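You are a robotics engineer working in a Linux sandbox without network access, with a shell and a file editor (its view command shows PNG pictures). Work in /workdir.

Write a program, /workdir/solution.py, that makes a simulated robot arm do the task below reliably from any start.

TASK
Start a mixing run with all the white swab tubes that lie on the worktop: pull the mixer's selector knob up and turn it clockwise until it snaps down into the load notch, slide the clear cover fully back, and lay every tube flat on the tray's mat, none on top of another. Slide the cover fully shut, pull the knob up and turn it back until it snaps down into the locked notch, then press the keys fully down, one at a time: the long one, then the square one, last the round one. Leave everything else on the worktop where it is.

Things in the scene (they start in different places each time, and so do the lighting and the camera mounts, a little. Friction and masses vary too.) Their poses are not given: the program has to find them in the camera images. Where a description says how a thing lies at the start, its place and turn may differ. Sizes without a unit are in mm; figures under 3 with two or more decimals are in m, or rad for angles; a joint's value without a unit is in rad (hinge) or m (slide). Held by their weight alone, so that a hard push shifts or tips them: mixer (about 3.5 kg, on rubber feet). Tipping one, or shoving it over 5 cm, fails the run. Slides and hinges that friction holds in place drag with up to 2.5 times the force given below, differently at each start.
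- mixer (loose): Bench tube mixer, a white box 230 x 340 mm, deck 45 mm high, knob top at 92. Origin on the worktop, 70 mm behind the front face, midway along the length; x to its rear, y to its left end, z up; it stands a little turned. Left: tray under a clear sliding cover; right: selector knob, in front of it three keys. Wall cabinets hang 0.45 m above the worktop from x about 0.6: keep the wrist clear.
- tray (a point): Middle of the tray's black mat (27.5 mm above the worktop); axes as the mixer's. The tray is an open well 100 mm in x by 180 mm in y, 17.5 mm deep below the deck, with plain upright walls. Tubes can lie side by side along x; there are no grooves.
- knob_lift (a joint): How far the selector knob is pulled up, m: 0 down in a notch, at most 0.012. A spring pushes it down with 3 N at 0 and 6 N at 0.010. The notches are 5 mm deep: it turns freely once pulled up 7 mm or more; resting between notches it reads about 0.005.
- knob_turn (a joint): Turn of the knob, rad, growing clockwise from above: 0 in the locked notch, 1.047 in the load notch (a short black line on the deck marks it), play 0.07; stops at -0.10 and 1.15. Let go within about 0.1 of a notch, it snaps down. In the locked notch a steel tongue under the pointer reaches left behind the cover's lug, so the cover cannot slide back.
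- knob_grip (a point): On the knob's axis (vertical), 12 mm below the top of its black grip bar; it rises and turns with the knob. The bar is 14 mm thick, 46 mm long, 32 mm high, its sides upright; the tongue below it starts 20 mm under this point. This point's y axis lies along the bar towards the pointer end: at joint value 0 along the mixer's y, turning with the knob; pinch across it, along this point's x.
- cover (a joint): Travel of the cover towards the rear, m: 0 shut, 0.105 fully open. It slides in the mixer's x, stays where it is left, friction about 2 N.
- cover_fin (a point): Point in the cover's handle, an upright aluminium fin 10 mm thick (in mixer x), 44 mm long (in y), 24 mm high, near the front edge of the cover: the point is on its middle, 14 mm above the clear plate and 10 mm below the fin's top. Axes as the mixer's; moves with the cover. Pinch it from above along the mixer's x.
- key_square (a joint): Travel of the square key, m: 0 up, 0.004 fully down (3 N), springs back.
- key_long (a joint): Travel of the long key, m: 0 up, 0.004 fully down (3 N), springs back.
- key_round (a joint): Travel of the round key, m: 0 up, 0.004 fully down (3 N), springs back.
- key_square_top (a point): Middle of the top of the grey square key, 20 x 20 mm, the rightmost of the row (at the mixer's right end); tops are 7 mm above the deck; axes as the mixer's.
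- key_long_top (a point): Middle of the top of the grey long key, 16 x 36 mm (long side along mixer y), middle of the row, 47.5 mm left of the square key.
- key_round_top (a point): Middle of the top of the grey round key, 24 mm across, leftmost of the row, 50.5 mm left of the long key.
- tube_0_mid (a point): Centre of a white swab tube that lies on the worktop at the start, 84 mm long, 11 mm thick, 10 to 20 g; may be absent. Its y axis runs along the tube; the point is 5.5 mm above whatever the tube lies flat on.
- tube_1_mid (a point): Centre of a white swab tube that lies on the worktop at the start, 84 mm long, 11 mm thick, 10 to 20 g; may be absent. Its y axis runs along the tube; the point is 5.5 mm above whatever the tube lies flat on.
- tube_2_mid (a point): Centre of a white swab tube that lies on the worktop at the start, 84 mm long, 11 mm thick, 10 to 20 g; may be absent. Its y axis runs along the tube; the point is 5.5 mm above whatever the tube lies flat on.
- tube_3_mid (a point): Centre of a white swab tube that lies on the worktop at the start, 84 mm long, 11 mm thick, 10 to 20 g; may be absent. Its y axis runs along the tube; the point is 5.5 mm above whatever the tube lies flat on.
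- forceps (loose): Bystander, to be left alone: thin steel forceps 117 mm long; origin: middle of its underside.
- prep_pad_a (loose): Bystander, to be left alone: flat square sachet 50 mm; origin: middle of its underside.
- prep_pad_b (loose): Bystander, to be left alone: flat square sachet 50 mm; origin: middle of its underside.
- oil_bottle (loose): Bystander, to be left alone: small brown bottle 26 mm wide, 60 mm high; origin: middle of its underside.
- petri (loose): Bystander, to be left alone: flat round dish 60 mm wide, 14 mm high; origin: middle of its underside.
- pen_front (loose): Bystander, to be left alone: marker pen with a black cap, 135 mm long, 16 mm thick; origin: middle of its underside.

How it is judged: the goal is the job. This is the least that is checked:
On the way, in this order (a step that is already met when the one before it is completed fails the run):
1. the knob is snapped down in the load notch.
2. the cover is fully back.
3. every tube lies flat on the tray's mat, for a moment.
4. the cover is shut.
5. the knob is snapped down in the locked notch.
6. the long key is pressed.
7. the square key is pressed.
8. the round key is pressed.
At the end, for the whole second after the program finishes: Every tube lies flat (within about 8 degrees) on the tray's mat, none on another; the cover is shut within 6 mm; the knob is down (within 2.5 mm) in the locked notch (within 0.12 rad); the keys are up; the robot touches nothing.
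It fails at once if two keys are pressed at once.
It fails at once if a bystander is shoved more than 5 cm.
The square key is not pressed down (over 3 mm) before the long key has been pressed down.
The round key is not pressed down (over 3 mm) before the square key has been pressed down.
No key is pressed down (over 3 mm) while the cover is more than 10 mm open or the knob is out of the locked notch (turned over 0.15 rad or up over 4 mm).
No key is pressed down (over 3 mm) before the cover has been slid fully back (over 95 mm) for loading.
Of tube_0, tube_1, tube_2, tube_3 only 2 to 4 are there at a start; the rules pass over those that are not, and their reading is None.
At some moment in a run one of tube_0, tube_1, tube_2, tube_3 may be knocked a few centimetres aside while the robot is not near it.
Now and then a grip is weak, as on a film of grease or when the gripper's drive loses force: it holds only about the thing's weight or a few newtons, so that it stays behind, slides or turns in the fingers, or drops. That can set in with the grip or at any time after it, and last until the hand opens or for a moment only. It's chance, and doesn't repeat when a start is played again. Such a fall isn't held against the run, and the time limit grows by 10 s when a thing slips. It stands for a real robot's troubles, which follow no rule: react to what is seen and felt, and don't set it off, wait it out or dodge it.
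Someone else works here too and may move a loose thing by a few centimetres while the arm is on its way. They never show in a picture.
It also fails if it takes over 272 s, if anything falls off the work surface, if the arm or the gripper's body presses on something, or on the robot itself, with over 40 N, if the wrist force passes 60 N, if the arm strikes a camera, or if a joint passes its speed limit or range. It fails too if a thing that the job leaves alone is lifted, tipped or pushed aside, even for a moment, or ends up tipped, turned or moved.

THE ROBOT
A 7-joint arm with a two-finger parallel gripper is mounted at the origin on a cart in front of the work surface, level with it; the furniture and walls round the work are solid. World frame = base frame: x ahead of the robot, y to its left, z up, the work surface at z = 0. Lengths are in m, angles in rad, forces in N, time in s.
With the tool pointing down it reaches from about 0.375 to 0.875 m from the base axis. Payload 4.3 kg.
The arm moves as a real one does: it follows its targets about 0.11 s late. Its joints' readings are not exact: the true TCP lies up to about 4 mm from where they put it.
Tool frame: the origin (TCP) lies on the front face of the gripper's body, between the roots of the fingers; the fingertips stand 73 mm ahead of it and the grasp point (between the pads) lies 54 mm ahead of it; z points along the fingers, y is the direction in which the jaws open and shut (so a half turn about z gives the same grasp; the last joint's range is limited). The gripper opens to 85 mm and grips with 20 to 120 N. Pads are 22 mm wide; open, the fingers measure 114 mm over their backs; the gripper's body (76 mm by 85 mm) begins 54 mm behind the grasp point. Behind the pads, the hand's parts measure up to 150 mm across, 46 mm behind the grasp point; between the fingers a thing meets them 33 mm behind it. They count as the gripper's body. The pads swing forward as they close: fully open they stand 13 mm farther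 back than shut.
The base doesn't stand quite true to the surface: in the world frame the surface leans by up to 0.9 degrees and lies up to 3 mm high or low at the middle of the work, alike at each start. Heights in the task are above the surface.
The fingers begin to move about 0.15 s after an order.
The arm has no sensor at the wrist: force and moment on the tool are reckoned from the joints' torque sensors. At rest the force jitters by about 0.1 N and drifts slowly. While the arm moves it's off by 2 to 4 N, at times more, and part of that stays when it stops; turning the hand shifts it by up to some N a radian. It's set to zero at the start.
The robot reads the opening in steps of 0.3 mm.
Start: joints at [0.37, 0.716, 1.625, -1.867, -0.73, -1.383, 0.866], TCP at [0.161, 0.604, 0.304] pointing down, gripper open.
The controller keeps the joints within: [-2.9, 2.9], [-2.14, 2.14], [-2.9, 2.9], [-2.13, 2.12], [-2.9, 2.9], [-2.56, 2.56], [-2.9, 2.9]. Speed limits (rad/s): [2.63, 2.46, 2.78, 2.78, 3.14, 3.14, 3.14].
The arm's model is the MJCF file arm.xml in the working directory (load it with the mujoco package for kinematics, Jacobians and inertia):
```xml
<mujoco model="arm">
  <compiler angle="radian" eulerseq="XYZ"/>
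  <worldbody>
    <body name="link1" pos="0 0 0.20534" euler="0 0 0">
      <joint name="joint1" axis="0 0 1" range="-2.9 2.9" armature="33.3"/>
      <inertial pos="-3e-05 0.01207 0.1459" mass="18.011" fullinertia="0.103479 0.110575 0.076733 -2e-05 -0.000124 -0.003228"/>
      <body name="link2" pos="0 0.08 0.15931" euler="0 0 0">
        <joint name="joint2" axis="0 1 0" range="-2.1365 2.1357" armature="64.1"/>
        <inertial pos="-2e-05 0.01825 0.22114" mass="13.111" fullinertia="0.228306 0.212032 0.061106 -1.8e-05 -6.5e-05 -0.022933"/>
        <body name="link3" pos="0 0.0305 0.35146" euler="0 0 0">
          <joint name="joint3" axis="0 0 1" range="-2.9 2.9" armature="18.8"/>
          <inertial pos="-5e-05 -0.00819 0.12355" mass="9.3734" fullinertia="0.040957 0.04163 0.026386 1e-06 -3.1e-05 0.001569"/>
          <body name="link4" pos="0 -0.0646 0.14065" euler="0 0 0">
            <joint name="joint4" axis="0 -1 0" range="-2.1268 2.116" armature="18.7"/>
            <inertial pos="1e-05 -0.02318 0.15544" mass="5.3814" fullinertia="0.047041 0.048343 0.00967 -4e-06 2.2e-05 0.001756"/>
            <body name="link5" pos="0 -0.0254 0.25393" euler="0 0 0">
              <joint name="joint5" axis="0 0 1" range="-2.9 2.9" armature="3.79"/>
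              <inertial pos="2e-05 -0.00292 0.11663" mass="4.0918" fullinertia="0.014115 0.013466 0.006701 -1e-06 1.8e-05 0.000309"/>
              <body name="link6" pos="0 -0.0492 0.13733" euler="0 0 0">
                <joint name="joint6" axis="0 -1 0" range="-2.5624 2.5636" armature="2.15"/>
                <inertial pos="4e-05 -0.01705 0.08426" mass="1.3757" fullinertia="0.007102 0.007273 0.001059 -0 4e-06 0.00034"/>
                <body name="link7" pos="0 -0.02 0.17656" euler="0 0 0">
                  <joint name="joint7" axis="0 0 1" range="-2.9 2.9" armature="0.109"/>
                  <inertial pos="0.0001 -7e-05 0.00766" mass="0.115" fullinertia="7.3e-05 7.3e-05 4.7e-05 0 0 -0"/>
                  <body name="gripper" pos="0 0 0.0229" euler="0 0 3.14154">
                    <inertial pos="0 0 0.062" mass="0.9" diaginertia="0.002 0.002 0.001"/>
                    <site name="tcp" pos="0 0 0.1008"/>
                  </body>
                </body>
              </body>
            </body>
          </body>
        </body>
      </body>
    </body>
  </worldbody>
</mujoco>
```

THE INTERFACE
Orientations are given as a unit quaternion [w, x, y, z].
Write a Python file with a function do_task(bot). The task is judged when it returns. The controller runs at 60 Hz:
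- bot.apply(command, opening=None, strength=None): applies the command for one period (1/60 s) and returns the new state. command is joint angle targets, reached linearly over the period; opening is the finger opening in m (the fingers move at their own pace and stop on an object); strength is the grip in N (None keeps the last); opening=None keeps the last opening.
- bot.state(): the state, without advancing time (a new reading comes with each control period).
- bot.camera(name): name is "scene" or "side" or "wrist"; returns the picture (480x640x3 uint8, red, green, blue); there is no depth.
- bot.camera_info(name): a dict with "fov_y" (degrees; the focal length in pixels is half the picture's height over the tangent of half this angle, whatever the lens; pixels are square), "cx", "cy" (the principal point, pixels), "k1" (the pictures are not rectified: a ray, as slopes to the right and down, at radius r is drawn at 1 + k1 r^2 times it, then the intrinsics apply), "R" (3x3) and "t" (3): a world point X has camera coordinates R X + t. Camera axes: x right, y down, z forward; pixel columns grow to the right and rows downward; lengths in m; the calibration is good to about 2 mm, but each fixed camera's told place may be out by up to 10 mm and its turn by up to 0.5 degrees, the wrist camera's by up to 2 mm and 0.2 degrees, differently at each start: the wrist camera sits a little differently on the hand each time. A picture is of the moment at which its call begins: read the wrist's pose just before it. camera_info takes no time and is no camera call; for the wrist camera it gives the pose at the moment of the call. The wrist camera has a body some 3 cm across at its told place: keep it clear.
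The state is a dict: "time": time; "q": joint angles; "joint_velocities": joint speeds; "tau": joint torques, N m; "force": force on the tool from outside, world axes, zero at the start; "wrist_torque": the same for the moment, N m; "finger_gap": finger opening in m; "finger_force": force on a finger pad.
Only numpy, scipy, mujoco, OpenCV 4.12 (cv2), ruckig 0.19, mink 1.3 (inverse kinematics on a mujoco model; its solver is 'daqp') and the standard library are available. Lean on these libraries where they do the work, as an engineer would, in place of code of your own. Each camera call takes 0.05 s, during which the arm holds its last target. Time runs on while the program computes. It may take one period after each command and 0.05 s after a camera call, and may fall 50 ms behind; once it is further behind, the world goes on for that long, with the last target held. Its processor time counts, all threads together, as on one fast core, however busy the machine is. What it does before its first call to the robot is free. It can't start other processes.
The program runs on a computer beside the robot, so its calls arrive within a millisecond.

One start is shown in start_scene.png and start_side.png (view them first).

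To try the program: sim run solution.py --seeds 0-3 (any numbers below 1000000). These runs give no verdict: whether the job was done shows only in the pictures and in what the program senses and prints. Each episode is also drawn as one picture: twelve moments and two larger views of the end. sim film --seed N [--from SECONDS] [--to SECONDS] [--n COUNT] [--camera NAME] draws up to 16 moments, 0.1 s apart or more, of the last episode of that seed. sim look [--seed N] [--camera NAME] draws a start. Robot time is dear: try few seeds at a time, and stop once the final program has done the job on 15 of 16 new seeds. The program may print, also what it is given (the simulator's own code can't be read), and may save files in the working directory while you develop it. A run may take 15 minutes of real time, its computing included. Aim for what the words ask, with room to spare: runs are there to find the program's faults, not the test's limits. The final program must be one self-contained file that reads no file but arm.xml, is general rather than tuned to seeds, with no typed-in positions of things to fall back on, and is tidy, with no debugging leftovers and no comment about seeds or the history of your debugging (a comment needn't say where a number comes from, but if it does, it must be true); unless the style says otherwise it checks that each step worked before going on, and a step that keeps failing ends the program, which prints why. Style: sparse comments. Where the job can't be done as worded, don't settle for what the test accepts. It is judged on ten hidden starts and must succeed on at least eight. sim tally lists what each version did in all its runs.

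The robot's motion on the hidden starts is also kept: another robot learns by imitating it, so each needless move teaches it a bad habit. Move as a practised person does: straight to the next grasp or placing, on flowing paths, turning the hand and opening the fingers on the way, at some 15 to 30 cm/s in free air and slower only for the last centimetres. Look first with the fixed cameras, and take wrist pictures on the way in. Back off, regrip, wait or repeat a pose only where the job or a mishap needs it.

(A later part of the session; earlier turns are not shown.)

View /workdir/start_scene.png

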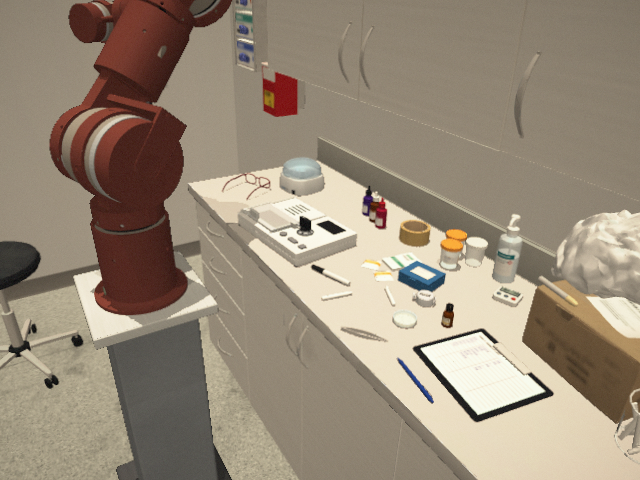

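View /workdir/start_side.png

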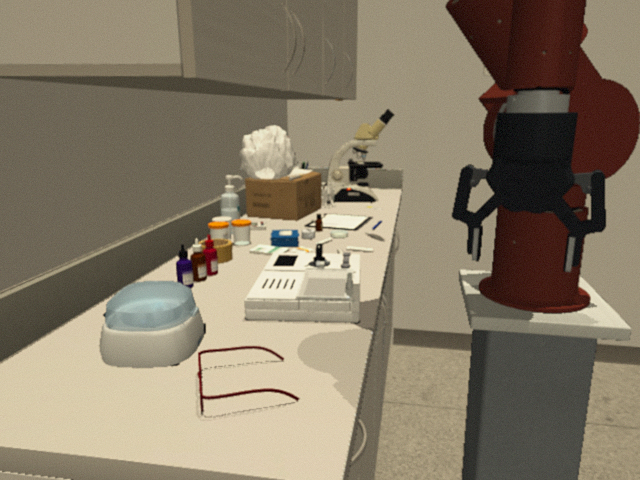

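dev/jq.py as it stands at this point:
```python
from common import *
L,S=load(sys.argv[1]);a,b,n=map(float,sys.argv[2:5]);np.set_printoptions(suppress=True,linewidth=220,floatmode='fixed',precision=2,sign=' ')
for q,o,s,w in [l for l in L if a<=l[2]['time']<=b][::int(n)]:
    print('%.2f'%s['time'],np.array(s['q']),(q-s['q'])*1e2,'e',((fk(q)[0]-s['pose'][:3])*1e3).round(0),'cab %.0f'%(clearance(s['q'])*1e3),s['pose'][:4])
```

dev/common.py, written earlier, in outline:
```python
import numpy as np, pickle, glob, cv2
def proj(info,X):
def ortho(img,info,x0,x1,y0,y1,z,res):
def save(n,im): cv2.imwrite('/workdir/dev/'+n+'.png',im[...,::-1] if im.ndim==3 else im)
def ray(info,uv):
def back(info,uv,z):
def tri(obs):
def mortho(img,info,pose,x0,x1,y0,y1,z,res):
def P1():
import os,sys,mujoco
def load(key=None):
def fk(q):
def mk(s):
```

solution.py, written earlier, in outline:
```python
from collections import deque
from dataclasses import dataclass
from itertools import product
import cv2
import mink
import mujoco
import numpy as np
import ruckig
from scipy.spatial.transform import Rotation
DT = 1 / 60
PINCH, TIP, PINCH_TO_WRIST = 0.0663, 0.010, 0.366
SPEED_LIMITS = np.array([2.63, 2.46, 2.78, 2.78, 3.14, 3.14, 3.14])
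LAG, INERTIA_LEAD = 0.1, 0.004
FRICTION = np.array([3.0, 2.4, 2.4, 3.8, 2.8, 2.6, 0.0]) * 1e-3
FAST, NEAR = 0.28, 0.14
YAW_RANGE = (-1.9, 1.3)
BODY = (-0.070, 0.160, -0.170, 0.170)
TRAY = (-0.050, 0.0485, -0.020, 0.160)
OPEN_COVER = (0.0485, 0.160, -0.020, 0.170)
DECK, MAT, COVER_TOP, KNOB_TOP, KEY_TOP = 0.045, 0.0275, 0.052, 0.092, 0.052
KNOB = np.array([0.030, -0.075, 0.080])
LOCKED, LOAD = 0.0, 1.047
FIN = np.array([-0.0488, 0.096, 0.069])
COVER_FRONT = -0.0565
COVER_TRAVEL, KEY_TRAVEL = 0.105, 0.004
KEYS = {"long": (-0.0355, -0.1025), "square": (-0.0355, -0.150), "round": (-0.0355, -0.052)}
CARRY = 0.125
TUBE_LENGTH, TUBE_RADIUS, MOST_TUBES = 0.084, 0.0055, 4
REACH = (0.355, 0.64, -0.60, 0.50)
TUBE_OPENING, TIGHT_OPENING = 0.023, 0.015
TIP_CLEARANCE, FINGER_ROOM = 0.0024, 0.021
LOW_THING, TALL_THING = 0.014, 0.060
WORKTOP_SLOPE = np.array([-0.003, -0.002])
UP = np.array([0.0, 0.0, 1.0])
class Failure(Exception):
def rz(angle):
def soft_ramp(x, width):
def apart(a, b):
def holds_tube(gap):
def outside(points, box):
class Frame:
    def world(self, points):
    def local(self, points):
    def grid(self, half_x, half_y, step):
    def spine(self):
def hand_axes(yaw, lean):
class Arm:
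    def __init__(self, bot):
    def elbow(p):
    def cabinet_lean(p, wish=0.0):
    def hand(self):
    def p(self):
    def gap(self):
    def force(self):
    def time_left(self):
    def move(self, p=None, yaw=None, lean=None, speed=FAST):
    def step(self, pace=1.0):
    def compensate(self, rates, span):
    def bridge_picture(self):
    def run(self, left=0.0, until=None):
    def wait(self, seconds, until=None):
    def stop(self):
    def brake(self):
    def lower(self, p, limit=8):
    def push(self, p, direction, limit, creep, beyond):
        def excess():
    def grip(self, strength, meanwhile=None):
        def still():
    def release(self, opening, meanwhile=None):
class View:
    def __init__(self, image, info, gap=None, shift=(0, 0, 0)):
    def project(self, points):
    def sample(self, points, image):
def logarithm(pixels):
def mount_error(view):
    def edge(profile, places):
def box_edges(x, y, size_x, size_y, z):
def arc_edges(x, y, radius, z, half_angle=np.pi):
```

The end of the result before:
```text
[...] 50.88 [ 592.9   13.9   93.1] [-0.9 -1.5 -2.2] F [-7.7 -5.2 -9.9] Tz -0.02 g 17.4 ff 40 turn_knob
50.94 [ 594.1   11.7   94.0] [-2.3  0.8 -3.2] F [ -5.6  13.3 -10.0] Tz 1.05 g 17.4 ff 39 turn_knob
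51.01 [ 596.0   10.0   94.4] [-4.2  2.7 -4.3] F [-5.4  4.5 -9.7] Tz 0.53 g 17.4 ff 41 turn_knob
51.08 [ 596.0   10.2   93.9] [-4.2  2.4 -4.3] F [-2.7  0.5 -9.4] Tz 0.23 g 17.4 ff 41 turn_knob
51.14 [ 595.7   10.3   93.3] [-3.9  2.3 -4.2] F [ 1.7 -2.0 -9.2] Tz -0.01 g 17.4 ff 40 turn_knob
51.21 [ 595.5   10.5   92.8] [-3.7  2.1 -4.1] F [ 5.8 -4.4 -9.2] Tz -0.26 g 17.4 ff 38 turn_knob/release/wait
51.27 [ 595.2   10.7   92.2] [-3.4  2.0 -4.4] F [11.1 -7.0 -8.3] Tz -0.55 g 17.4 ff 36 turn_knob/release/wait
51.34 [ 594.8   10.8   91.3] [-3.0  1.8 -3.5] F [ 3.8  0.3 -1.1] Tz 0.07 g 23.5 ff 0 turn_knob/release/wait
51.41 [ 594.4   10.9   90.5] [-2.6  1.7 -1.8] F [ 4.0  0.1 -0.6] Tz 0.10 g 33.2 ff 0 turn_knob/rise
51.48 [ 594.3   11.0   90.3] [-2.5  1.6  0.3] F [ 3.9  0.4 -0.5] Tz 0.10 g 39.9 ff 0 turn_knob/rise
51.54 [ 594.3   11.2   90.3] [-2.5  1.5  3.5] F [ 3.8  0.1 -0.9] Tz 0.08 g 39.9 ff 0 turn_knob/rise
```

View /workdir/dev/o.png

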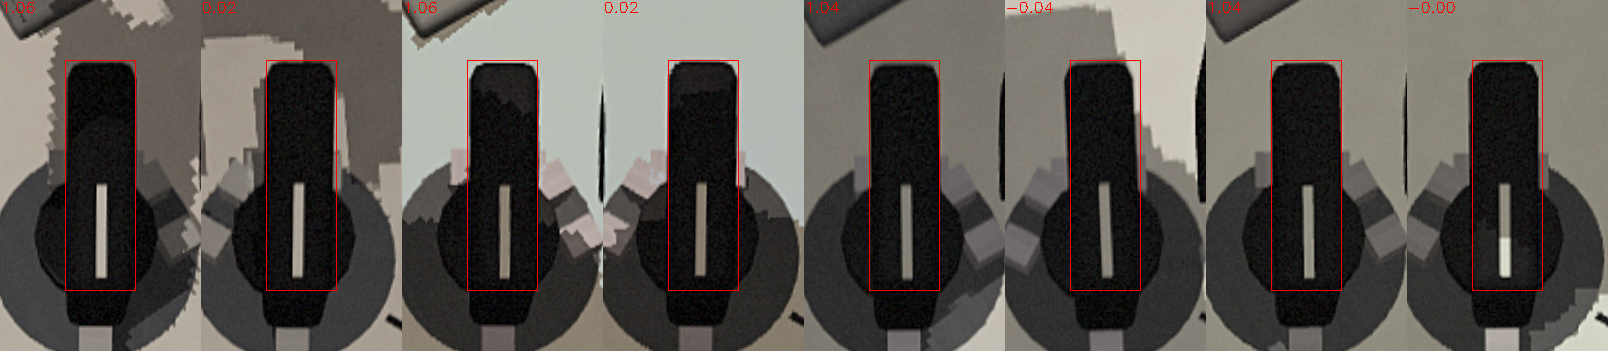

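```bash
cd /workdir/dev && python jq.py 4804404 49.5 51.6 6;python jq.py 4804404 4.4 6.2 8; cat m.py >/dev/null; python - <<'EOF'
from common import *
from solution import *
S=pickle.load(open('scenes.pkl','rb'));r=[]
for a,b in S:
    m,sc=search_mixer(View(a,b),Frame(np.array([.52,.1,0]),0.),.21,.5);r.append((*m.p[:2].round(3),round(m.yaw,2),round(m.world(KNOB)[0],3)))
print(np.array(sorted(r)).T.tolist())
EOF
```

```text
49.51 [ 0.29  0.64 -0.12 -2.10 -0.91 -0.22  0.53] [-0.29 -0.17  0.39  0.07  0.58 -0.59 -0.62] e [ 2.00  0.00  1.00] cab 80 [ 0.59  0.01  0.09  0.56]
49.61 [ 0.29  0.63 -0.11 -2.10 -0.91 -0.22  0.52] [-0.26  0.04  0.19  0.07  0.84 -0.20 -1.44] e [ 2.00  0.00  1.00] cab 80 [ 0.59  0.01  0.09  0.57]
49.71 [ 0.29  0.63 -0.11 -2.10 -0.91 -0.22  0.51] [-0.76 -0.19  0.43  0.07  2.41  0.41 -4.80] e [ 2.00  0.00  1.00] cab 80 [ 0.59  0.01  0.09  0.59]
49.81 [ 0.29  0.63 -0.11 -2.10 -0.88 -0.22  0.45] [-1.72 -0.59  0.95  0.03  4.76  1.18 -9.72] e [ 2.00  0.00  1.00] cab 79 [ 0.59  0.01  0.09  0.65]
49.91 [ 0.27  0.63 -0.10 -2.10 -0.84 -0.21  0.34] [ -2.96  -1.01   1.93  -0.04   7.31   1.46 -15.16] e [ 2.00  0.00  1.00] cab 76 [ 0.59  0.01  0.09  0.73]
50.01 [ 0.25  0.62 -0.08 -2.10 -0.77 -0.19  0.18] [ -4.30  -1.35   3.22  -0.05   9.16   1.16 -19.18] e [ 1.00  0.00  1.00] cab 74 [ 0.59  0.01  0.09  0.83]
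50.11 [ 0.21  0.61 -0.05 -2.10 -0.68 -0.18 -0.02] [ -5.25  -1.47   4.21  -0.05   9.63   0.68 -20.65] e [ 1.00  0.00  1.00] cab 71 [ 0.59  0.01  0.09  0.94]
50.21 [ 0.16  0.59 -0.01 -2.10 -0.59 -0.18 -0.23] [ -5.84  -1.41   4.80  -0.05   9.44   0.24 -20.87] e [ 1.00 -0.00  0.00] cab 68 [ 0.59  0.01  0.09  1.04]
50.31 [ 0.11  0.58  0.03 -2.10 -0.50 -0.18 -0.44] [ -6.28  -1.29   5.23  -0.05   9.26  -0.12 -20.81] e [ 0.00 -0.00  0.00] cab 66 [ 0.59  0.01  0.09  1.15]
50.41 [ 0.05  0.57  0.08 -2.10 -0.41 -0.18 -0.65] [ -6.65  -1.14   5.57  -0.04   8.91  -0.61 -20.56] e [ 0.00 -0.00  0.00] cab 65 [ 0.59  0.01  0.09  1.25]
50.51 [-0.01  0.55  0.14 -2.10 -0.32 -0.18 -0.86] [ -6.90  -0.98   5.81  -0.04   8.56  -1.09 -20.31] e [ 0.00 -0.00  0.00] cab 64 [ 0.59  0.01  0.09  1.36]
50.61 [-0.08  0.54  0.19 -2.10 -0.24 -0.19 -1.07] [ -6.07  -0.56   4.74   0.69  10.41  -1.62 -21.65] e [ 0.00  0.00 -0.00] cab 64 [ 0.59  0.01  0.09  1.46]
50.71 [-0.14  0.54  0.24 -2.09 -0.14 -0.20 -1.29] [ -2.98   0.24   1.03   2.58  14.25  -2.67 -22.85] e [ 0.00  0.00 -0.00] cab 65 [ 0.59  0.01  0.09  1.54]
50.81 [-0.17  0.54  0.26 -2.07  0.00 -0.22 -1.52] [  0.93   1.11  -3.50   3.95  15.51  -3.41 -21.26] e [ 0.00  0.00  0.00] cab 67 [ 0.59  0.01  0.09  1.60]
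50.91 [-0.17  0.54  0.24 -2.04  0.15 -0.25 -1.71] [ 0.26  0.84 -1.36  1.37  5.14 -1.34 -9.87] e [ 0.00  0.00  0.00] cab 46 [ 0.59  0.01  0.09  1.63]
51.01 [-0.17  0.55  0.22 -2.02  0.20 -0.26 -1.80] [ 0.11  0.56  0.06 -0.17  0.95 -0.35 -3.35] e [-0.00 -0.00 -1.00] cab 38 [ 0.59  0.01  0.09  1.64]
51.11 [-0.17  0.55  0.22 -2.02  0.20 -0.26 -1.82] [ 0.11  0.52  0.10 -0.27  0.58 -0.20 -0.90] e [-0.00  0.00 -0.00] cab 38 [ 0.59  0.01  0.09  1.64]
51.21 [-0.17  0.55  0.22 -2.02  0.20 -0.26 -1.83] [ 0.11  0.52  0.10 -0.26  0.34 -0.14 -0.33] e [-0.00 -0.00  1.00] cab 39 [ 0.59  0.01  0.09  1.64]
51.31 [-0.17  0.55  0.22 -2.02  0.21 -0.26 -1.83] [ 0.12  0.52  0.10 -0.30  0.28  0.04 -0.25] e [ 0.00  0.00  0.00] cab 39 [ 0.59  0.01  0.09  1.64]
51.41 [-0.17  0.55  0.22 -2.02  0.21 -0.26 -1.83] [ 0.11  0.13  0.10 -0.26  0.16 -0.14 -0.05] e [-0.00 -0.00  1.00] cab 40 [ 0.59  0.01  0.09  1.64]
51.51 [-0.17  0.55  0.22 -2.02  0.21 -0.26 -1.83] [ 0.10 -0.56  0.09 -0.20 -0.01 -0.79  0.21] e [-0.00 -0.00  2.00] cab 40 [ 0.59  0.01  0.09  1.64]
4.41 [-0.14  0.57  0.21 -2.04  0.09 -0.24 -1.65] [-0.16 -0.04  0.07 -0.02  0.03  0.07 -0.05] e [ 0.00 -0.00  0.00] cab 59 [ 0.59  0.01  0.08  1.59]
4.54 [-0.14  0.57  0.21 -2.04  0.09 -0.24 -1.65] [ 0.15 -0.04 -0.02 -0.40 -1.07  0.44  1.86] e [ 0.00  0.00  0.00] cab 59 [ 0.59  0.01  0.08  1.58]
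4.67 [-0.14  0.57  0.21 -2.04  0.07 -0.24 -1.60] [ 1.29 -0.25 -0.14 -1.71 -6.27  1.64  9.67] e [ 0.00  0.00  0.00] cab 60 [ 0.59  0.01  0.08  1.53]
4.81 [-0.12  0.56  0.21 -2.06 -0.02 -0.22 -1.43] [  2.68  -0.30  -0.87  -2.98 -12.73   2.35  19.69] e [ 0.00  0.00  0.00] cab 64 [ 0.59  0.01  0.08  1.43]
4.94 [-0.09  0.56  0.20 -2.08 -0.19 -0.20 -1.15] [ 6.02  0.67 -4.97 -1.07 -8.90  1.35 20.39] e [ 0.00 -0.00  0.00] cab 63 [ 0.59  0.01  0.08  1.30]
5.08 [-0.02  0.57  0.14 -2.09 -0.30 -0.19 -0.88] [ 6.57  1.63 -5.62 -0.42 -7.99  0.84 19.73] e [ 0.00 -0.00  0.00] cab 64 [ 0.59  0.01  0.08  1.16]
5.21 [ 0.06  0.58  0.07 -2.09 -0.41 -0.18 -0.61] [ 5.81  1.80 -4.94 -0.45 -7.98  0.48 19.55] e [ 1.00 -0.00  0.00] cab 65 [ 0.58  0.01  0.08  1.02]
5.34 [ 0.14  0.60  0.01 -2.09 -0.52 -0.18 -0.34] [ 4.95  1.74 -4.15 -0.46 -8.34  0.03 19.79] e [ 1.00  0.00  0.00] cab 67 [ 0.58  0.01  0.08  0.88]
5.47 [ 0.20  0.61 -0.05 -2.09 -0.63 -0.18 -0.07] [ 3.99  1.55 -3.11 -0.45 -7.57 -0.92 18.12] e [ 1.00  0.00  1.00] cab 70 [ 0.58  0.01  0.08  0.74]
5.61 [ 0.25  0.63 -0.08 -2.09 -0.72 -0.19  0.17] [ 2.27  1.03 -1.57 -0.46 -5.15 -1.13 12.71] e [ 1.00  0.00  1.00] cab 73 [ 0.58  0.01  0.08  0.65]
5.74 [ 0.27  0.64 -0.10 -2.09 -0.78 -0.20  0.32] [ 0.83  0.55 -0.55 -0.46 -2.23 -0.69  5.88] e [ 2.00  0.00  1.00] cab 75 [ 0.58  0.01  0.08  0.61]
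5.88 [ 0.28  0.64 -0.11 -2.09 -0.81 -0.21  0.38] [ 0.40  0.63 -0.51 -0.45 -0.53  0.07  1.37] e [ 2.00  0.00 -0.00] cab 76 [ 0.58  0.01  0.08  0.60]
6.01 [ 0.28  0.64 -0.11 -2.09 -0.81 -0.21  0.39] [ 0.31  0.53 -0.38 -0.46 -0.18  0.15  0.22] e [ 2.00  0.00  1.00] cab 77 [ 0.58  0.01  0.08  0.60]
6.14 [ 0.28  0.65 -0.11 -2.09 -0.82 -0.21  0.39] [ 0.42  0.60 -0.58 -0.47 -0.25  0.39  0.22] e [ 2.00  0.00  1.00] cab 77 [ 0.58  0.01  0.08  0.60]
[[0.442, 0.451, 0.455, 0.457, 0.457, 0.457, 0.458, 0.46, 0.463, 0.464, 0.464, 0.466, 0.469, 0.469, 0.47, 0.472, 0.472, 0.472, 0.472, 0.472, 0.473, 0.473, 0.473, 0.476, 0.476, 0.476, 0.479, 0.479, 0.479, 0.479, 0.479, 0.479, 0.479, 0.479, 0.479, 0.484, 0.485, 0.486, 0.487, 0.49, 0.49, 0.491, 0.494, 0.496, 0.5, 0.523, 0.532, 0.538], [0.167, 0.187, 0.144, 0.134, 0.162, 0.181, 0.11, 0.172, 0.121, 0.12, 0.189, 0.205, 0.116, 0.185, 0.125, 0.093, 0.114, 0.142, 0.151, 0.181, 0.087, 0.115, 0.205, 0.15, 0.183, 0.195, 0.095, 0.146, 0.156, 0.159, 0.164, 0.174, 0.181, 0.201, 0.201, 0.042, 0.102, 0.146, 0.09, 0.055, 0.169, 0.189, 0.101, 0.128, 0.117, 0.105, 0.093, 0.087], [0.12, 0.15, 0.18, 0.05, 0.1, 0.08, 0.2, 0.15, 0.15, 0.25, 0.25, 0.15, 0.12, 0.05, 0.2, 0.1, 0.1, 0.15, 0.15, 0.08, 0.25, 0.22, 0.22, 0.25, 0.25, 0.18, 0.2, 0.2, 0.25, 0.25, 0.2, 0.25, 0.22, 0.18, 0.25, 0.1, 0.25, 0.28, 0.1, 0.15, 0.15, 0.18, 0.2, 0.05, 0.18, 0.1, 0.1, 0.1], [0.481, 0.492, 0.497, 0.491, 0.495, 0.493, 0.502, 0.501, 0.504, 0.512, 0.512, 0.507, 0.508, 0.503, 0.514, 0.51, 0.51, 0.513, 0.513, 0.508, 0.521, 0.519, 0.519, 0.524, 0.524, 0.518, 0.523, 0.523, 0.527, 0.527, 0.523, 0.527, 0.525, 0.521, 0.527, 0.522, 0.533, 0.535, 0.525, 0.531, 0.531, 0.533, 0.538, 0.53, 0.542, 0.561, 0.57, 0.576]]
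```

```bash
cd /workdir && awk 'length>120{print FILENAME": "FNR}' solution.py; python -m pyflakes solution.py 2>&1 | head; sim run solution.py --seeds 200-203; sim tally | tail -2
```

```text
solution.py: 809
seed 200: ran (48.68 s, 0.16 s of it while the program computed)
  peaks (forces smoothed over 0.04 s; joint_speed as a share of its limit): {'wrist_N': 20.91, 'joint_speed': 0.51}
seed 201: ran (61.38 s, 0.21 s of it while the program computed)
  peaks (forces smoothed over 0.04 s; joint_speed as a share of its limit): {'wrist_N': 22.77, 'joint_speed': 0.62}; upsets: ['tube_2 knocked at 10.5 s']
  printed:
    the tube got away; looking for it
seed 202: ran (58.65 s, 0.17 s of it while the program computed)
  peaks (forces smoothed over 0.04 s; joint_speed as a share of its limit): {'wrist_N': 22.42, 'joint_speed': 0.58}; upsets: ['tube_0 knocked at 32.6 s']
  printed:
    no tube here after all
seed 203: ran (62.05 s, 0.2 s of it while the program computed)
  peaks (forces smoothed over 0.04 s; joint_speed as a share of its limit): {'wrist_N': 21.12, 'joint_speed': 0.49}; upsets: ['tube_3 knocked at 15.1 s', 'tube_0 was moved 23 mm at 21.1 s']
seed 200 drawn, picture: /workdir/pics/film_45_200.png
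seed 201 drawn, picture: /workdir/pics/film_45_201.png
seed 202 drawn, picture: /workdir/pics/film_45_202.png
seed 203 drawn, picture: /workdir/pics/film_45_203.png
4 run
version 20, dev/run.py: 1 runs, on seeds 4; peak wrist force 18 N, highest fall 2 mm, largest shift of a thing to be left alone 0 mm
version 21, solution.py as it stands: 4 runs, on seeds 200-203; peak wrist force 23 N, highest fall 8 mm, largest shift of a thing to be left alone 0 mm
```

View /workdir/pics/film_45_200.png

View /workdir/pics/film_45_201.png

View /workdir/pics/film_45_202.png

View /workdir/pics/film_45_203.png

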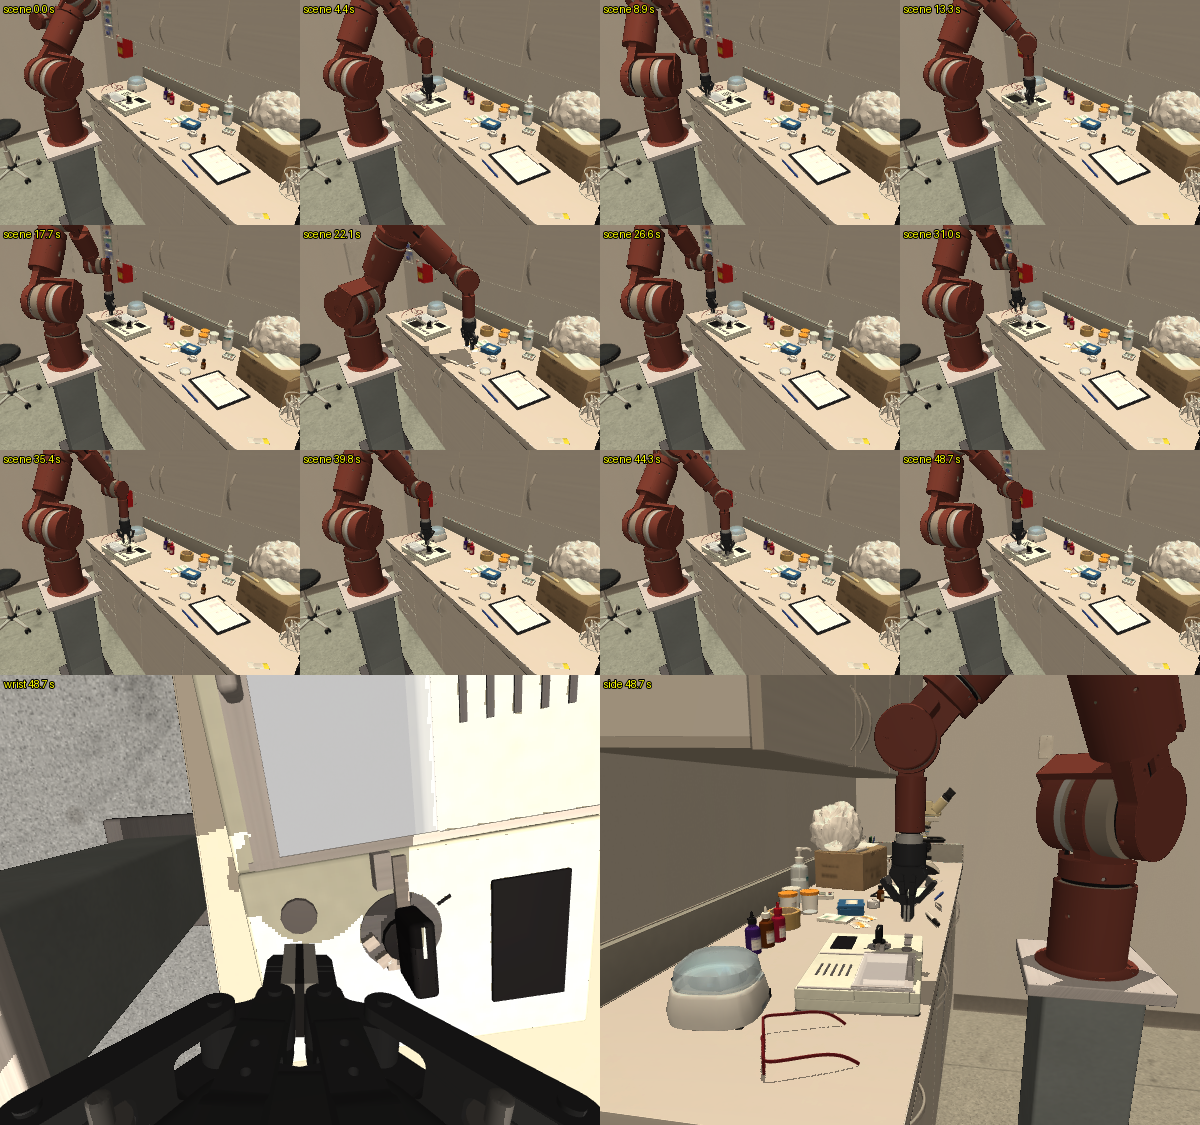

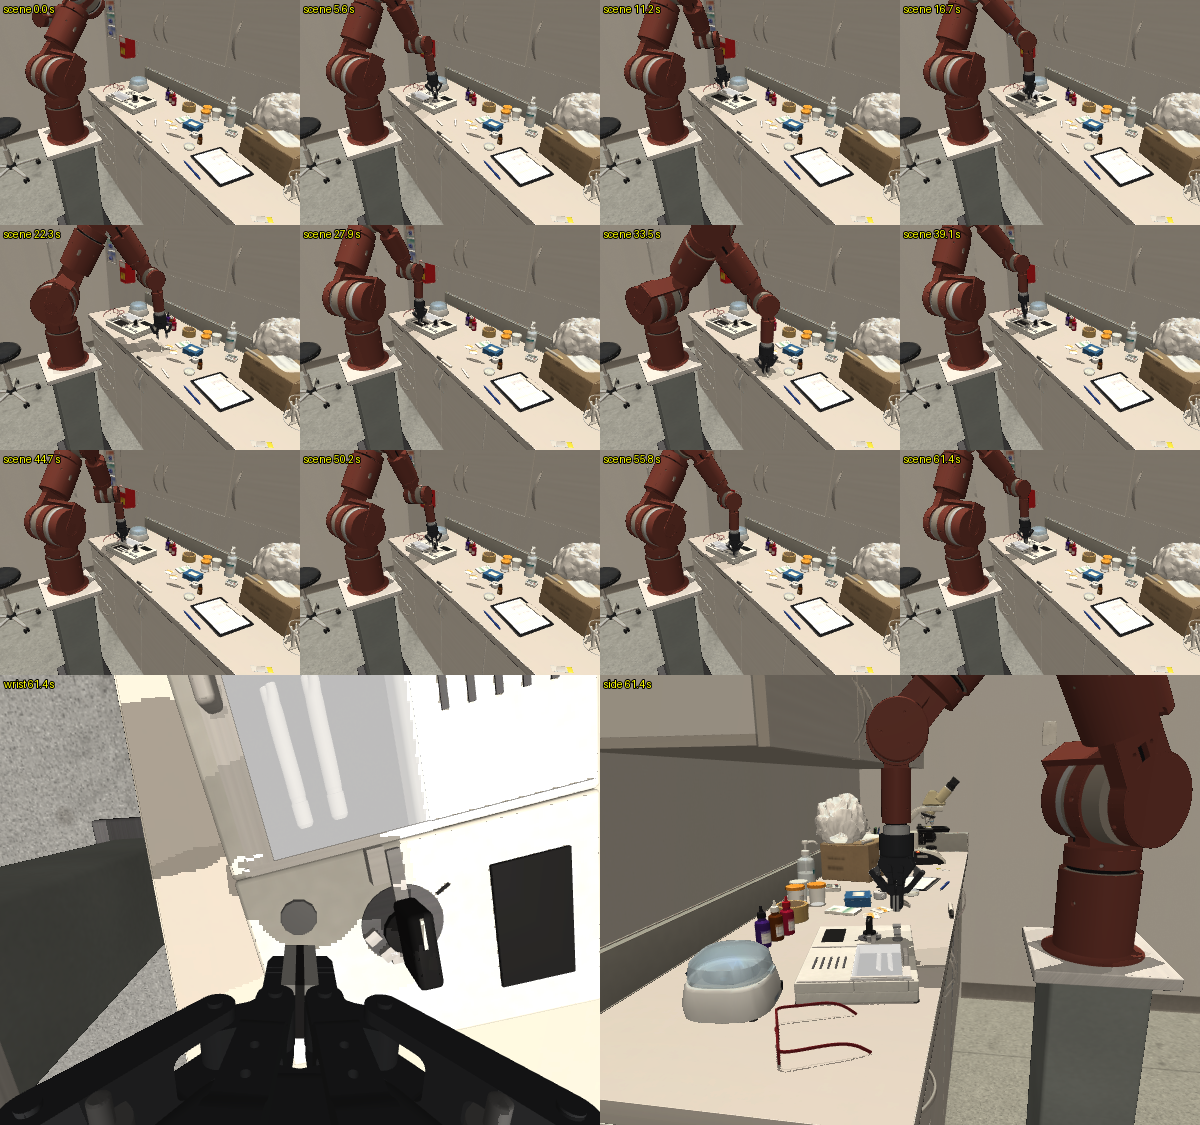

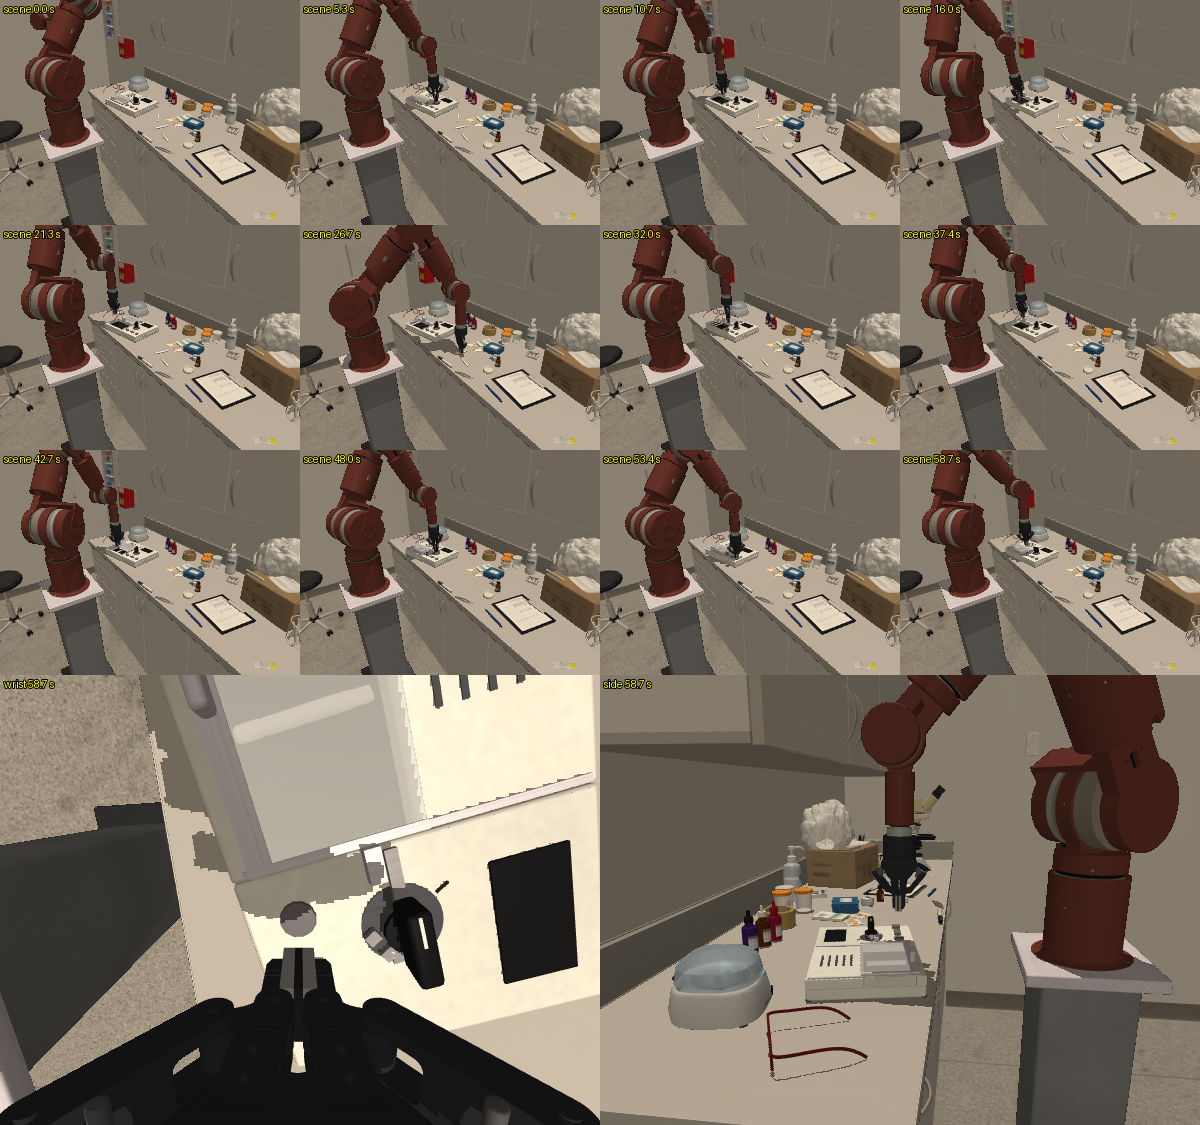

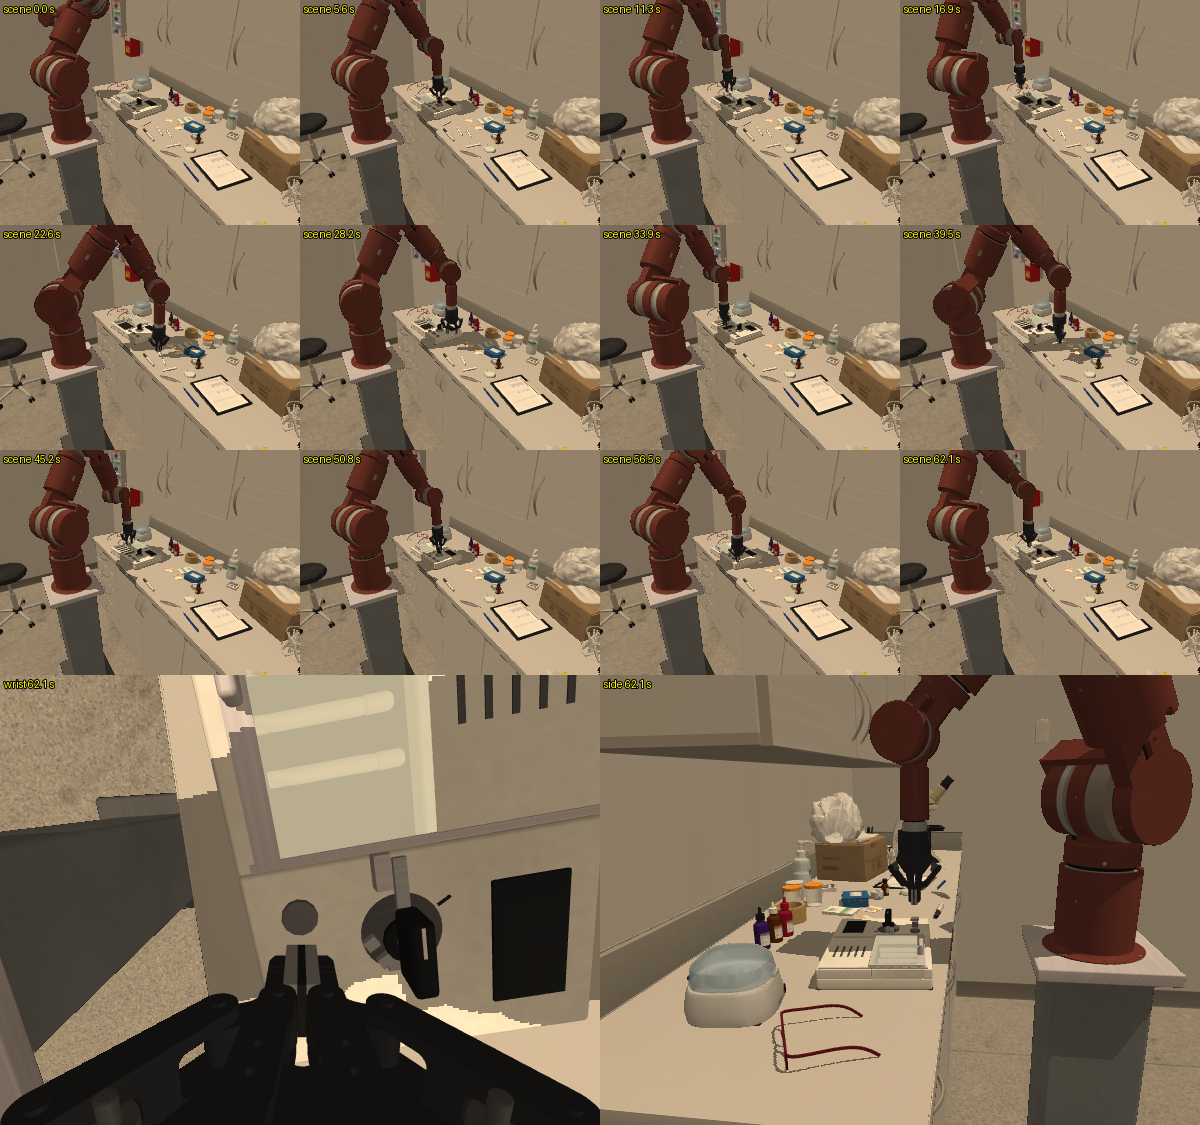

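```bash
cd /workdir && sim film --seed 201 --from 13 --to 43 --n 16 --camera wrist; sim film --seed 202 --from 11 --to 41 --n 16 --camera wrist
```

```text
picture: /workdir/pics/part_1_201.png
picture: /workdir/pics/part_2_202.png
```

View /workdir/pics/part_1_201.png

View /workdir/pics/part_2_202.png

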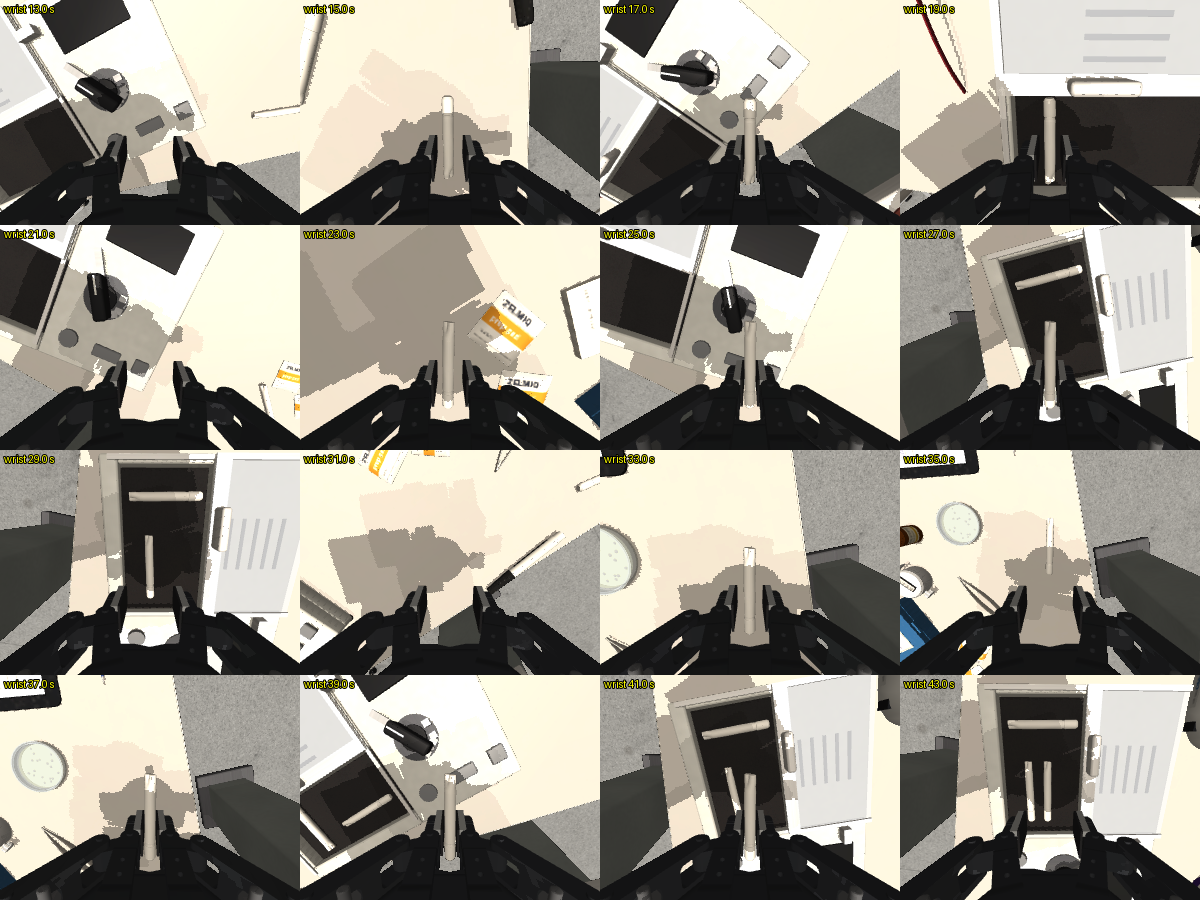

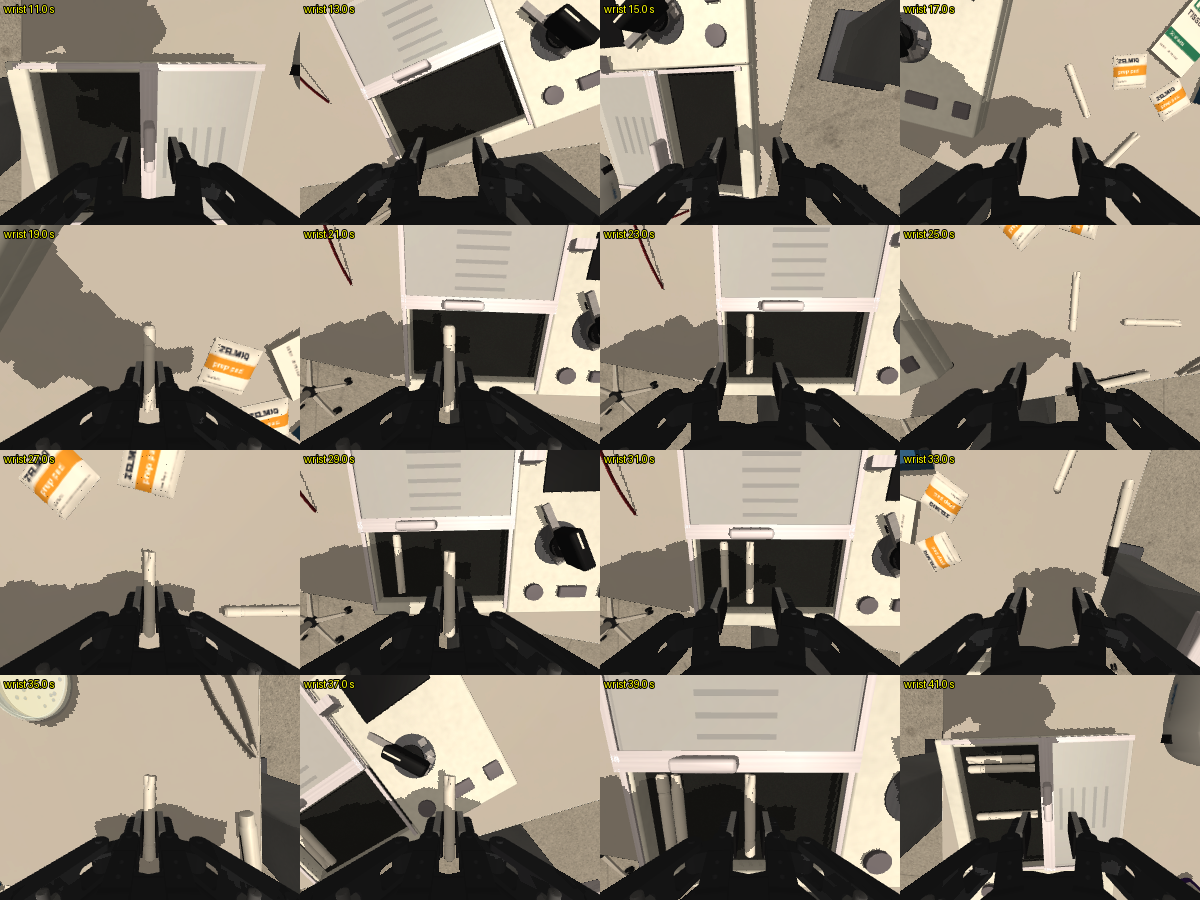

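```bash
cd /workdir/dev && cat > cut.py <<'EOF'

def HOOK(rec,q,o,st):
    if rec.job.arm.state['time']>CUT: raise Failure('cut')
    return q,o,st
EOF
(echo CUT=26; cat cut.py) > h1.py; ./go 201 h1.py 2>&1 >/dev/null | head -0; ./go 201 dev/h1.py; (echo CUT=11.8; cat cut.py) > h1.py; ./go 202 dev/h1.py
```

```text
seed 201: ran (27.32 s, 0.18 s of it while the program computed)
  peaks (forces smoothed over 0.04 s; joint_speed as a share of its limit): {'wrist_N': 22.99, 'joint_speed': 0.43}; upsets: ['tube_2 knocked at 10.5 s']
  printed:
    log 4857926
    6.8 turn_knob ([0.4839, 0.194, 0.0004], [[0.41, -0.41], [0.44, -0.1], [0.52, -0.15]])
    11.1 slide_cover ([0.4816, 0.1948, 0.0005], [[0.41, -0.41], [0.44, -0.1], [0.52, -0.15]])
    19.6 place (True, [[0.0, 0.129]], [[0.41, -0.41], [0.55, -0.19]])
    26.0 Stopped: cut.
    mixer [0.481 0.193 0.   ] 0.19
seed 201 drawn, picture: /workdir/pics/film_47_201.png
1 run
seed 202: ran (13.12 s, 0.18 s of it while the program computed)
  peaks (forces smoothed over 0.04 s; joint_speed as a share of its limit): {'wrist_N': 22.38, 'joint_speed': 0.45}
  printed:
    log 4716988
    6.9 turn_knob ([0.4642, 0.1514, 0.0003], [[0.44, -0.35], [0.48, -0.25], [0.53, -0.14]])
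    11.2 slide_cover ([0.4626, 0.1521, 0.0004], [[0.44, -0.35], [0.48, -0.25], [0.53, -0.14]])
    11.8 Stopped: cut.
    mixer [0.463 0.152 0.   ] 0.21
seed 202 drawn, picture: /workdir/pics/film_48_202.png
1 run
```

```bash
cd /workdir/dev && sim tally | tail -5; python - <<'EOF'
from common import *
import solution as X
T=[];L,S=load('4857926');cov=np.zeros(X.MAT_CELLS.shape[:2],bool)
for s in S[2:]:
    if s['cam']!='wrist' or not s['open'] or 'track_mixer' not in s['where']:continue
    v=mk(s);m=X.fit_mixer(v,X.Frame(*s['mixer']),True)
    if not m: print('nofit',s['s']['time']);continue
    fr,wh=X.white_on_mat(v,m);cov=np.where(fr,wh,cov)
    im=v.sample(m.world(X.MAT_CELLS),v.image)[0]
    im=cv2.resize(np.hstack([im,np.dstack([cov*255,(cov&fr)*255,fr*90]).astype(np.uint8)]),None,fx=3,fy=3,interpolation=0)
    T.append(np.vstack([im,cv2.resize(v.image,(im.shape[1],220))]));print(s['s']['time'],m.p,m.yaw)
A=np.hstack(T)
L,S=load('4716988');s=S[-1];print(s['cam'],s['where']);v=mk(s);j=X.Job.__new__(X.Job);j.mixer=X.Frame(*s['mixer']);j.waiting=[];j.not_tubes=[];j.note(v);im=v.image.copy()
for t in j.waiting:
    print(j.mixer.local(t.p),t.yaw-j.mixer.yaw);u,w=v.project(t.spine()[[0,-1]]);cv2.line(im,(int(u[0]),int(w[0])),(int(u[1]),int(w[1])),(255,0,0))
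im=cv2.resize(im[150:350,150:450],None,fx=3,fy=3);B=np.zeros((600,A.shape[1],3),np.uint8);B[:,:900]=im
save('o',np.vstack([A,B]))
EOF
```

View /workdir/dev/o.png

```text
version 21, solution.py: 4 runs, on seeds 200-203; peak wrist force 23 N, highest fall 8 mm, largest shift of a thing to be left alone 0 mm
version 22, dev/run.py: 1 runs, on seeds 201; peak wrist force 23 N, highest fall 1 mm, largest shift of a thing to be left alone 0 mm
version 23, dev/run.py: 1 runs, on seeds 201; peak wrist force 23 N, highest fall 0 mm, largest shift of a thing to be left alone 0 mm
version 24, dev/run.py: 1 runs, on seeds 202; peak wrist force 22 N, highest fall 0 mm, largest shift of a thing to be left alone 0 mm
The program as it stands hasn't run.
11.0667 [0.48160963 0.19477412 0.000493  ] 0.18542182026386456
17.0833 [4.82953141e-01 1.92648440e-01 4.81408854e-04] 0.190336628839113
17.6 [4.81955662e-01 1.93354754e-01 4.79133530e-04] 0.1879850351062483
19.5167 [4.81481376e-01 1.93395138e-01 4.80522863e-04] 0.1866742993916213
scene load
[-0.12867149 -0.48770026  0.00658365] 1.1710336734242426
[-0.06219445 -0.39507266  0.0062371 ] 2.714458781125229
[ 0.00968661 -0.30280196  0.00587293] 0.6655516455731286
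[-0.08089295  0.04138935  0.00571541] 1.492292257094541
```

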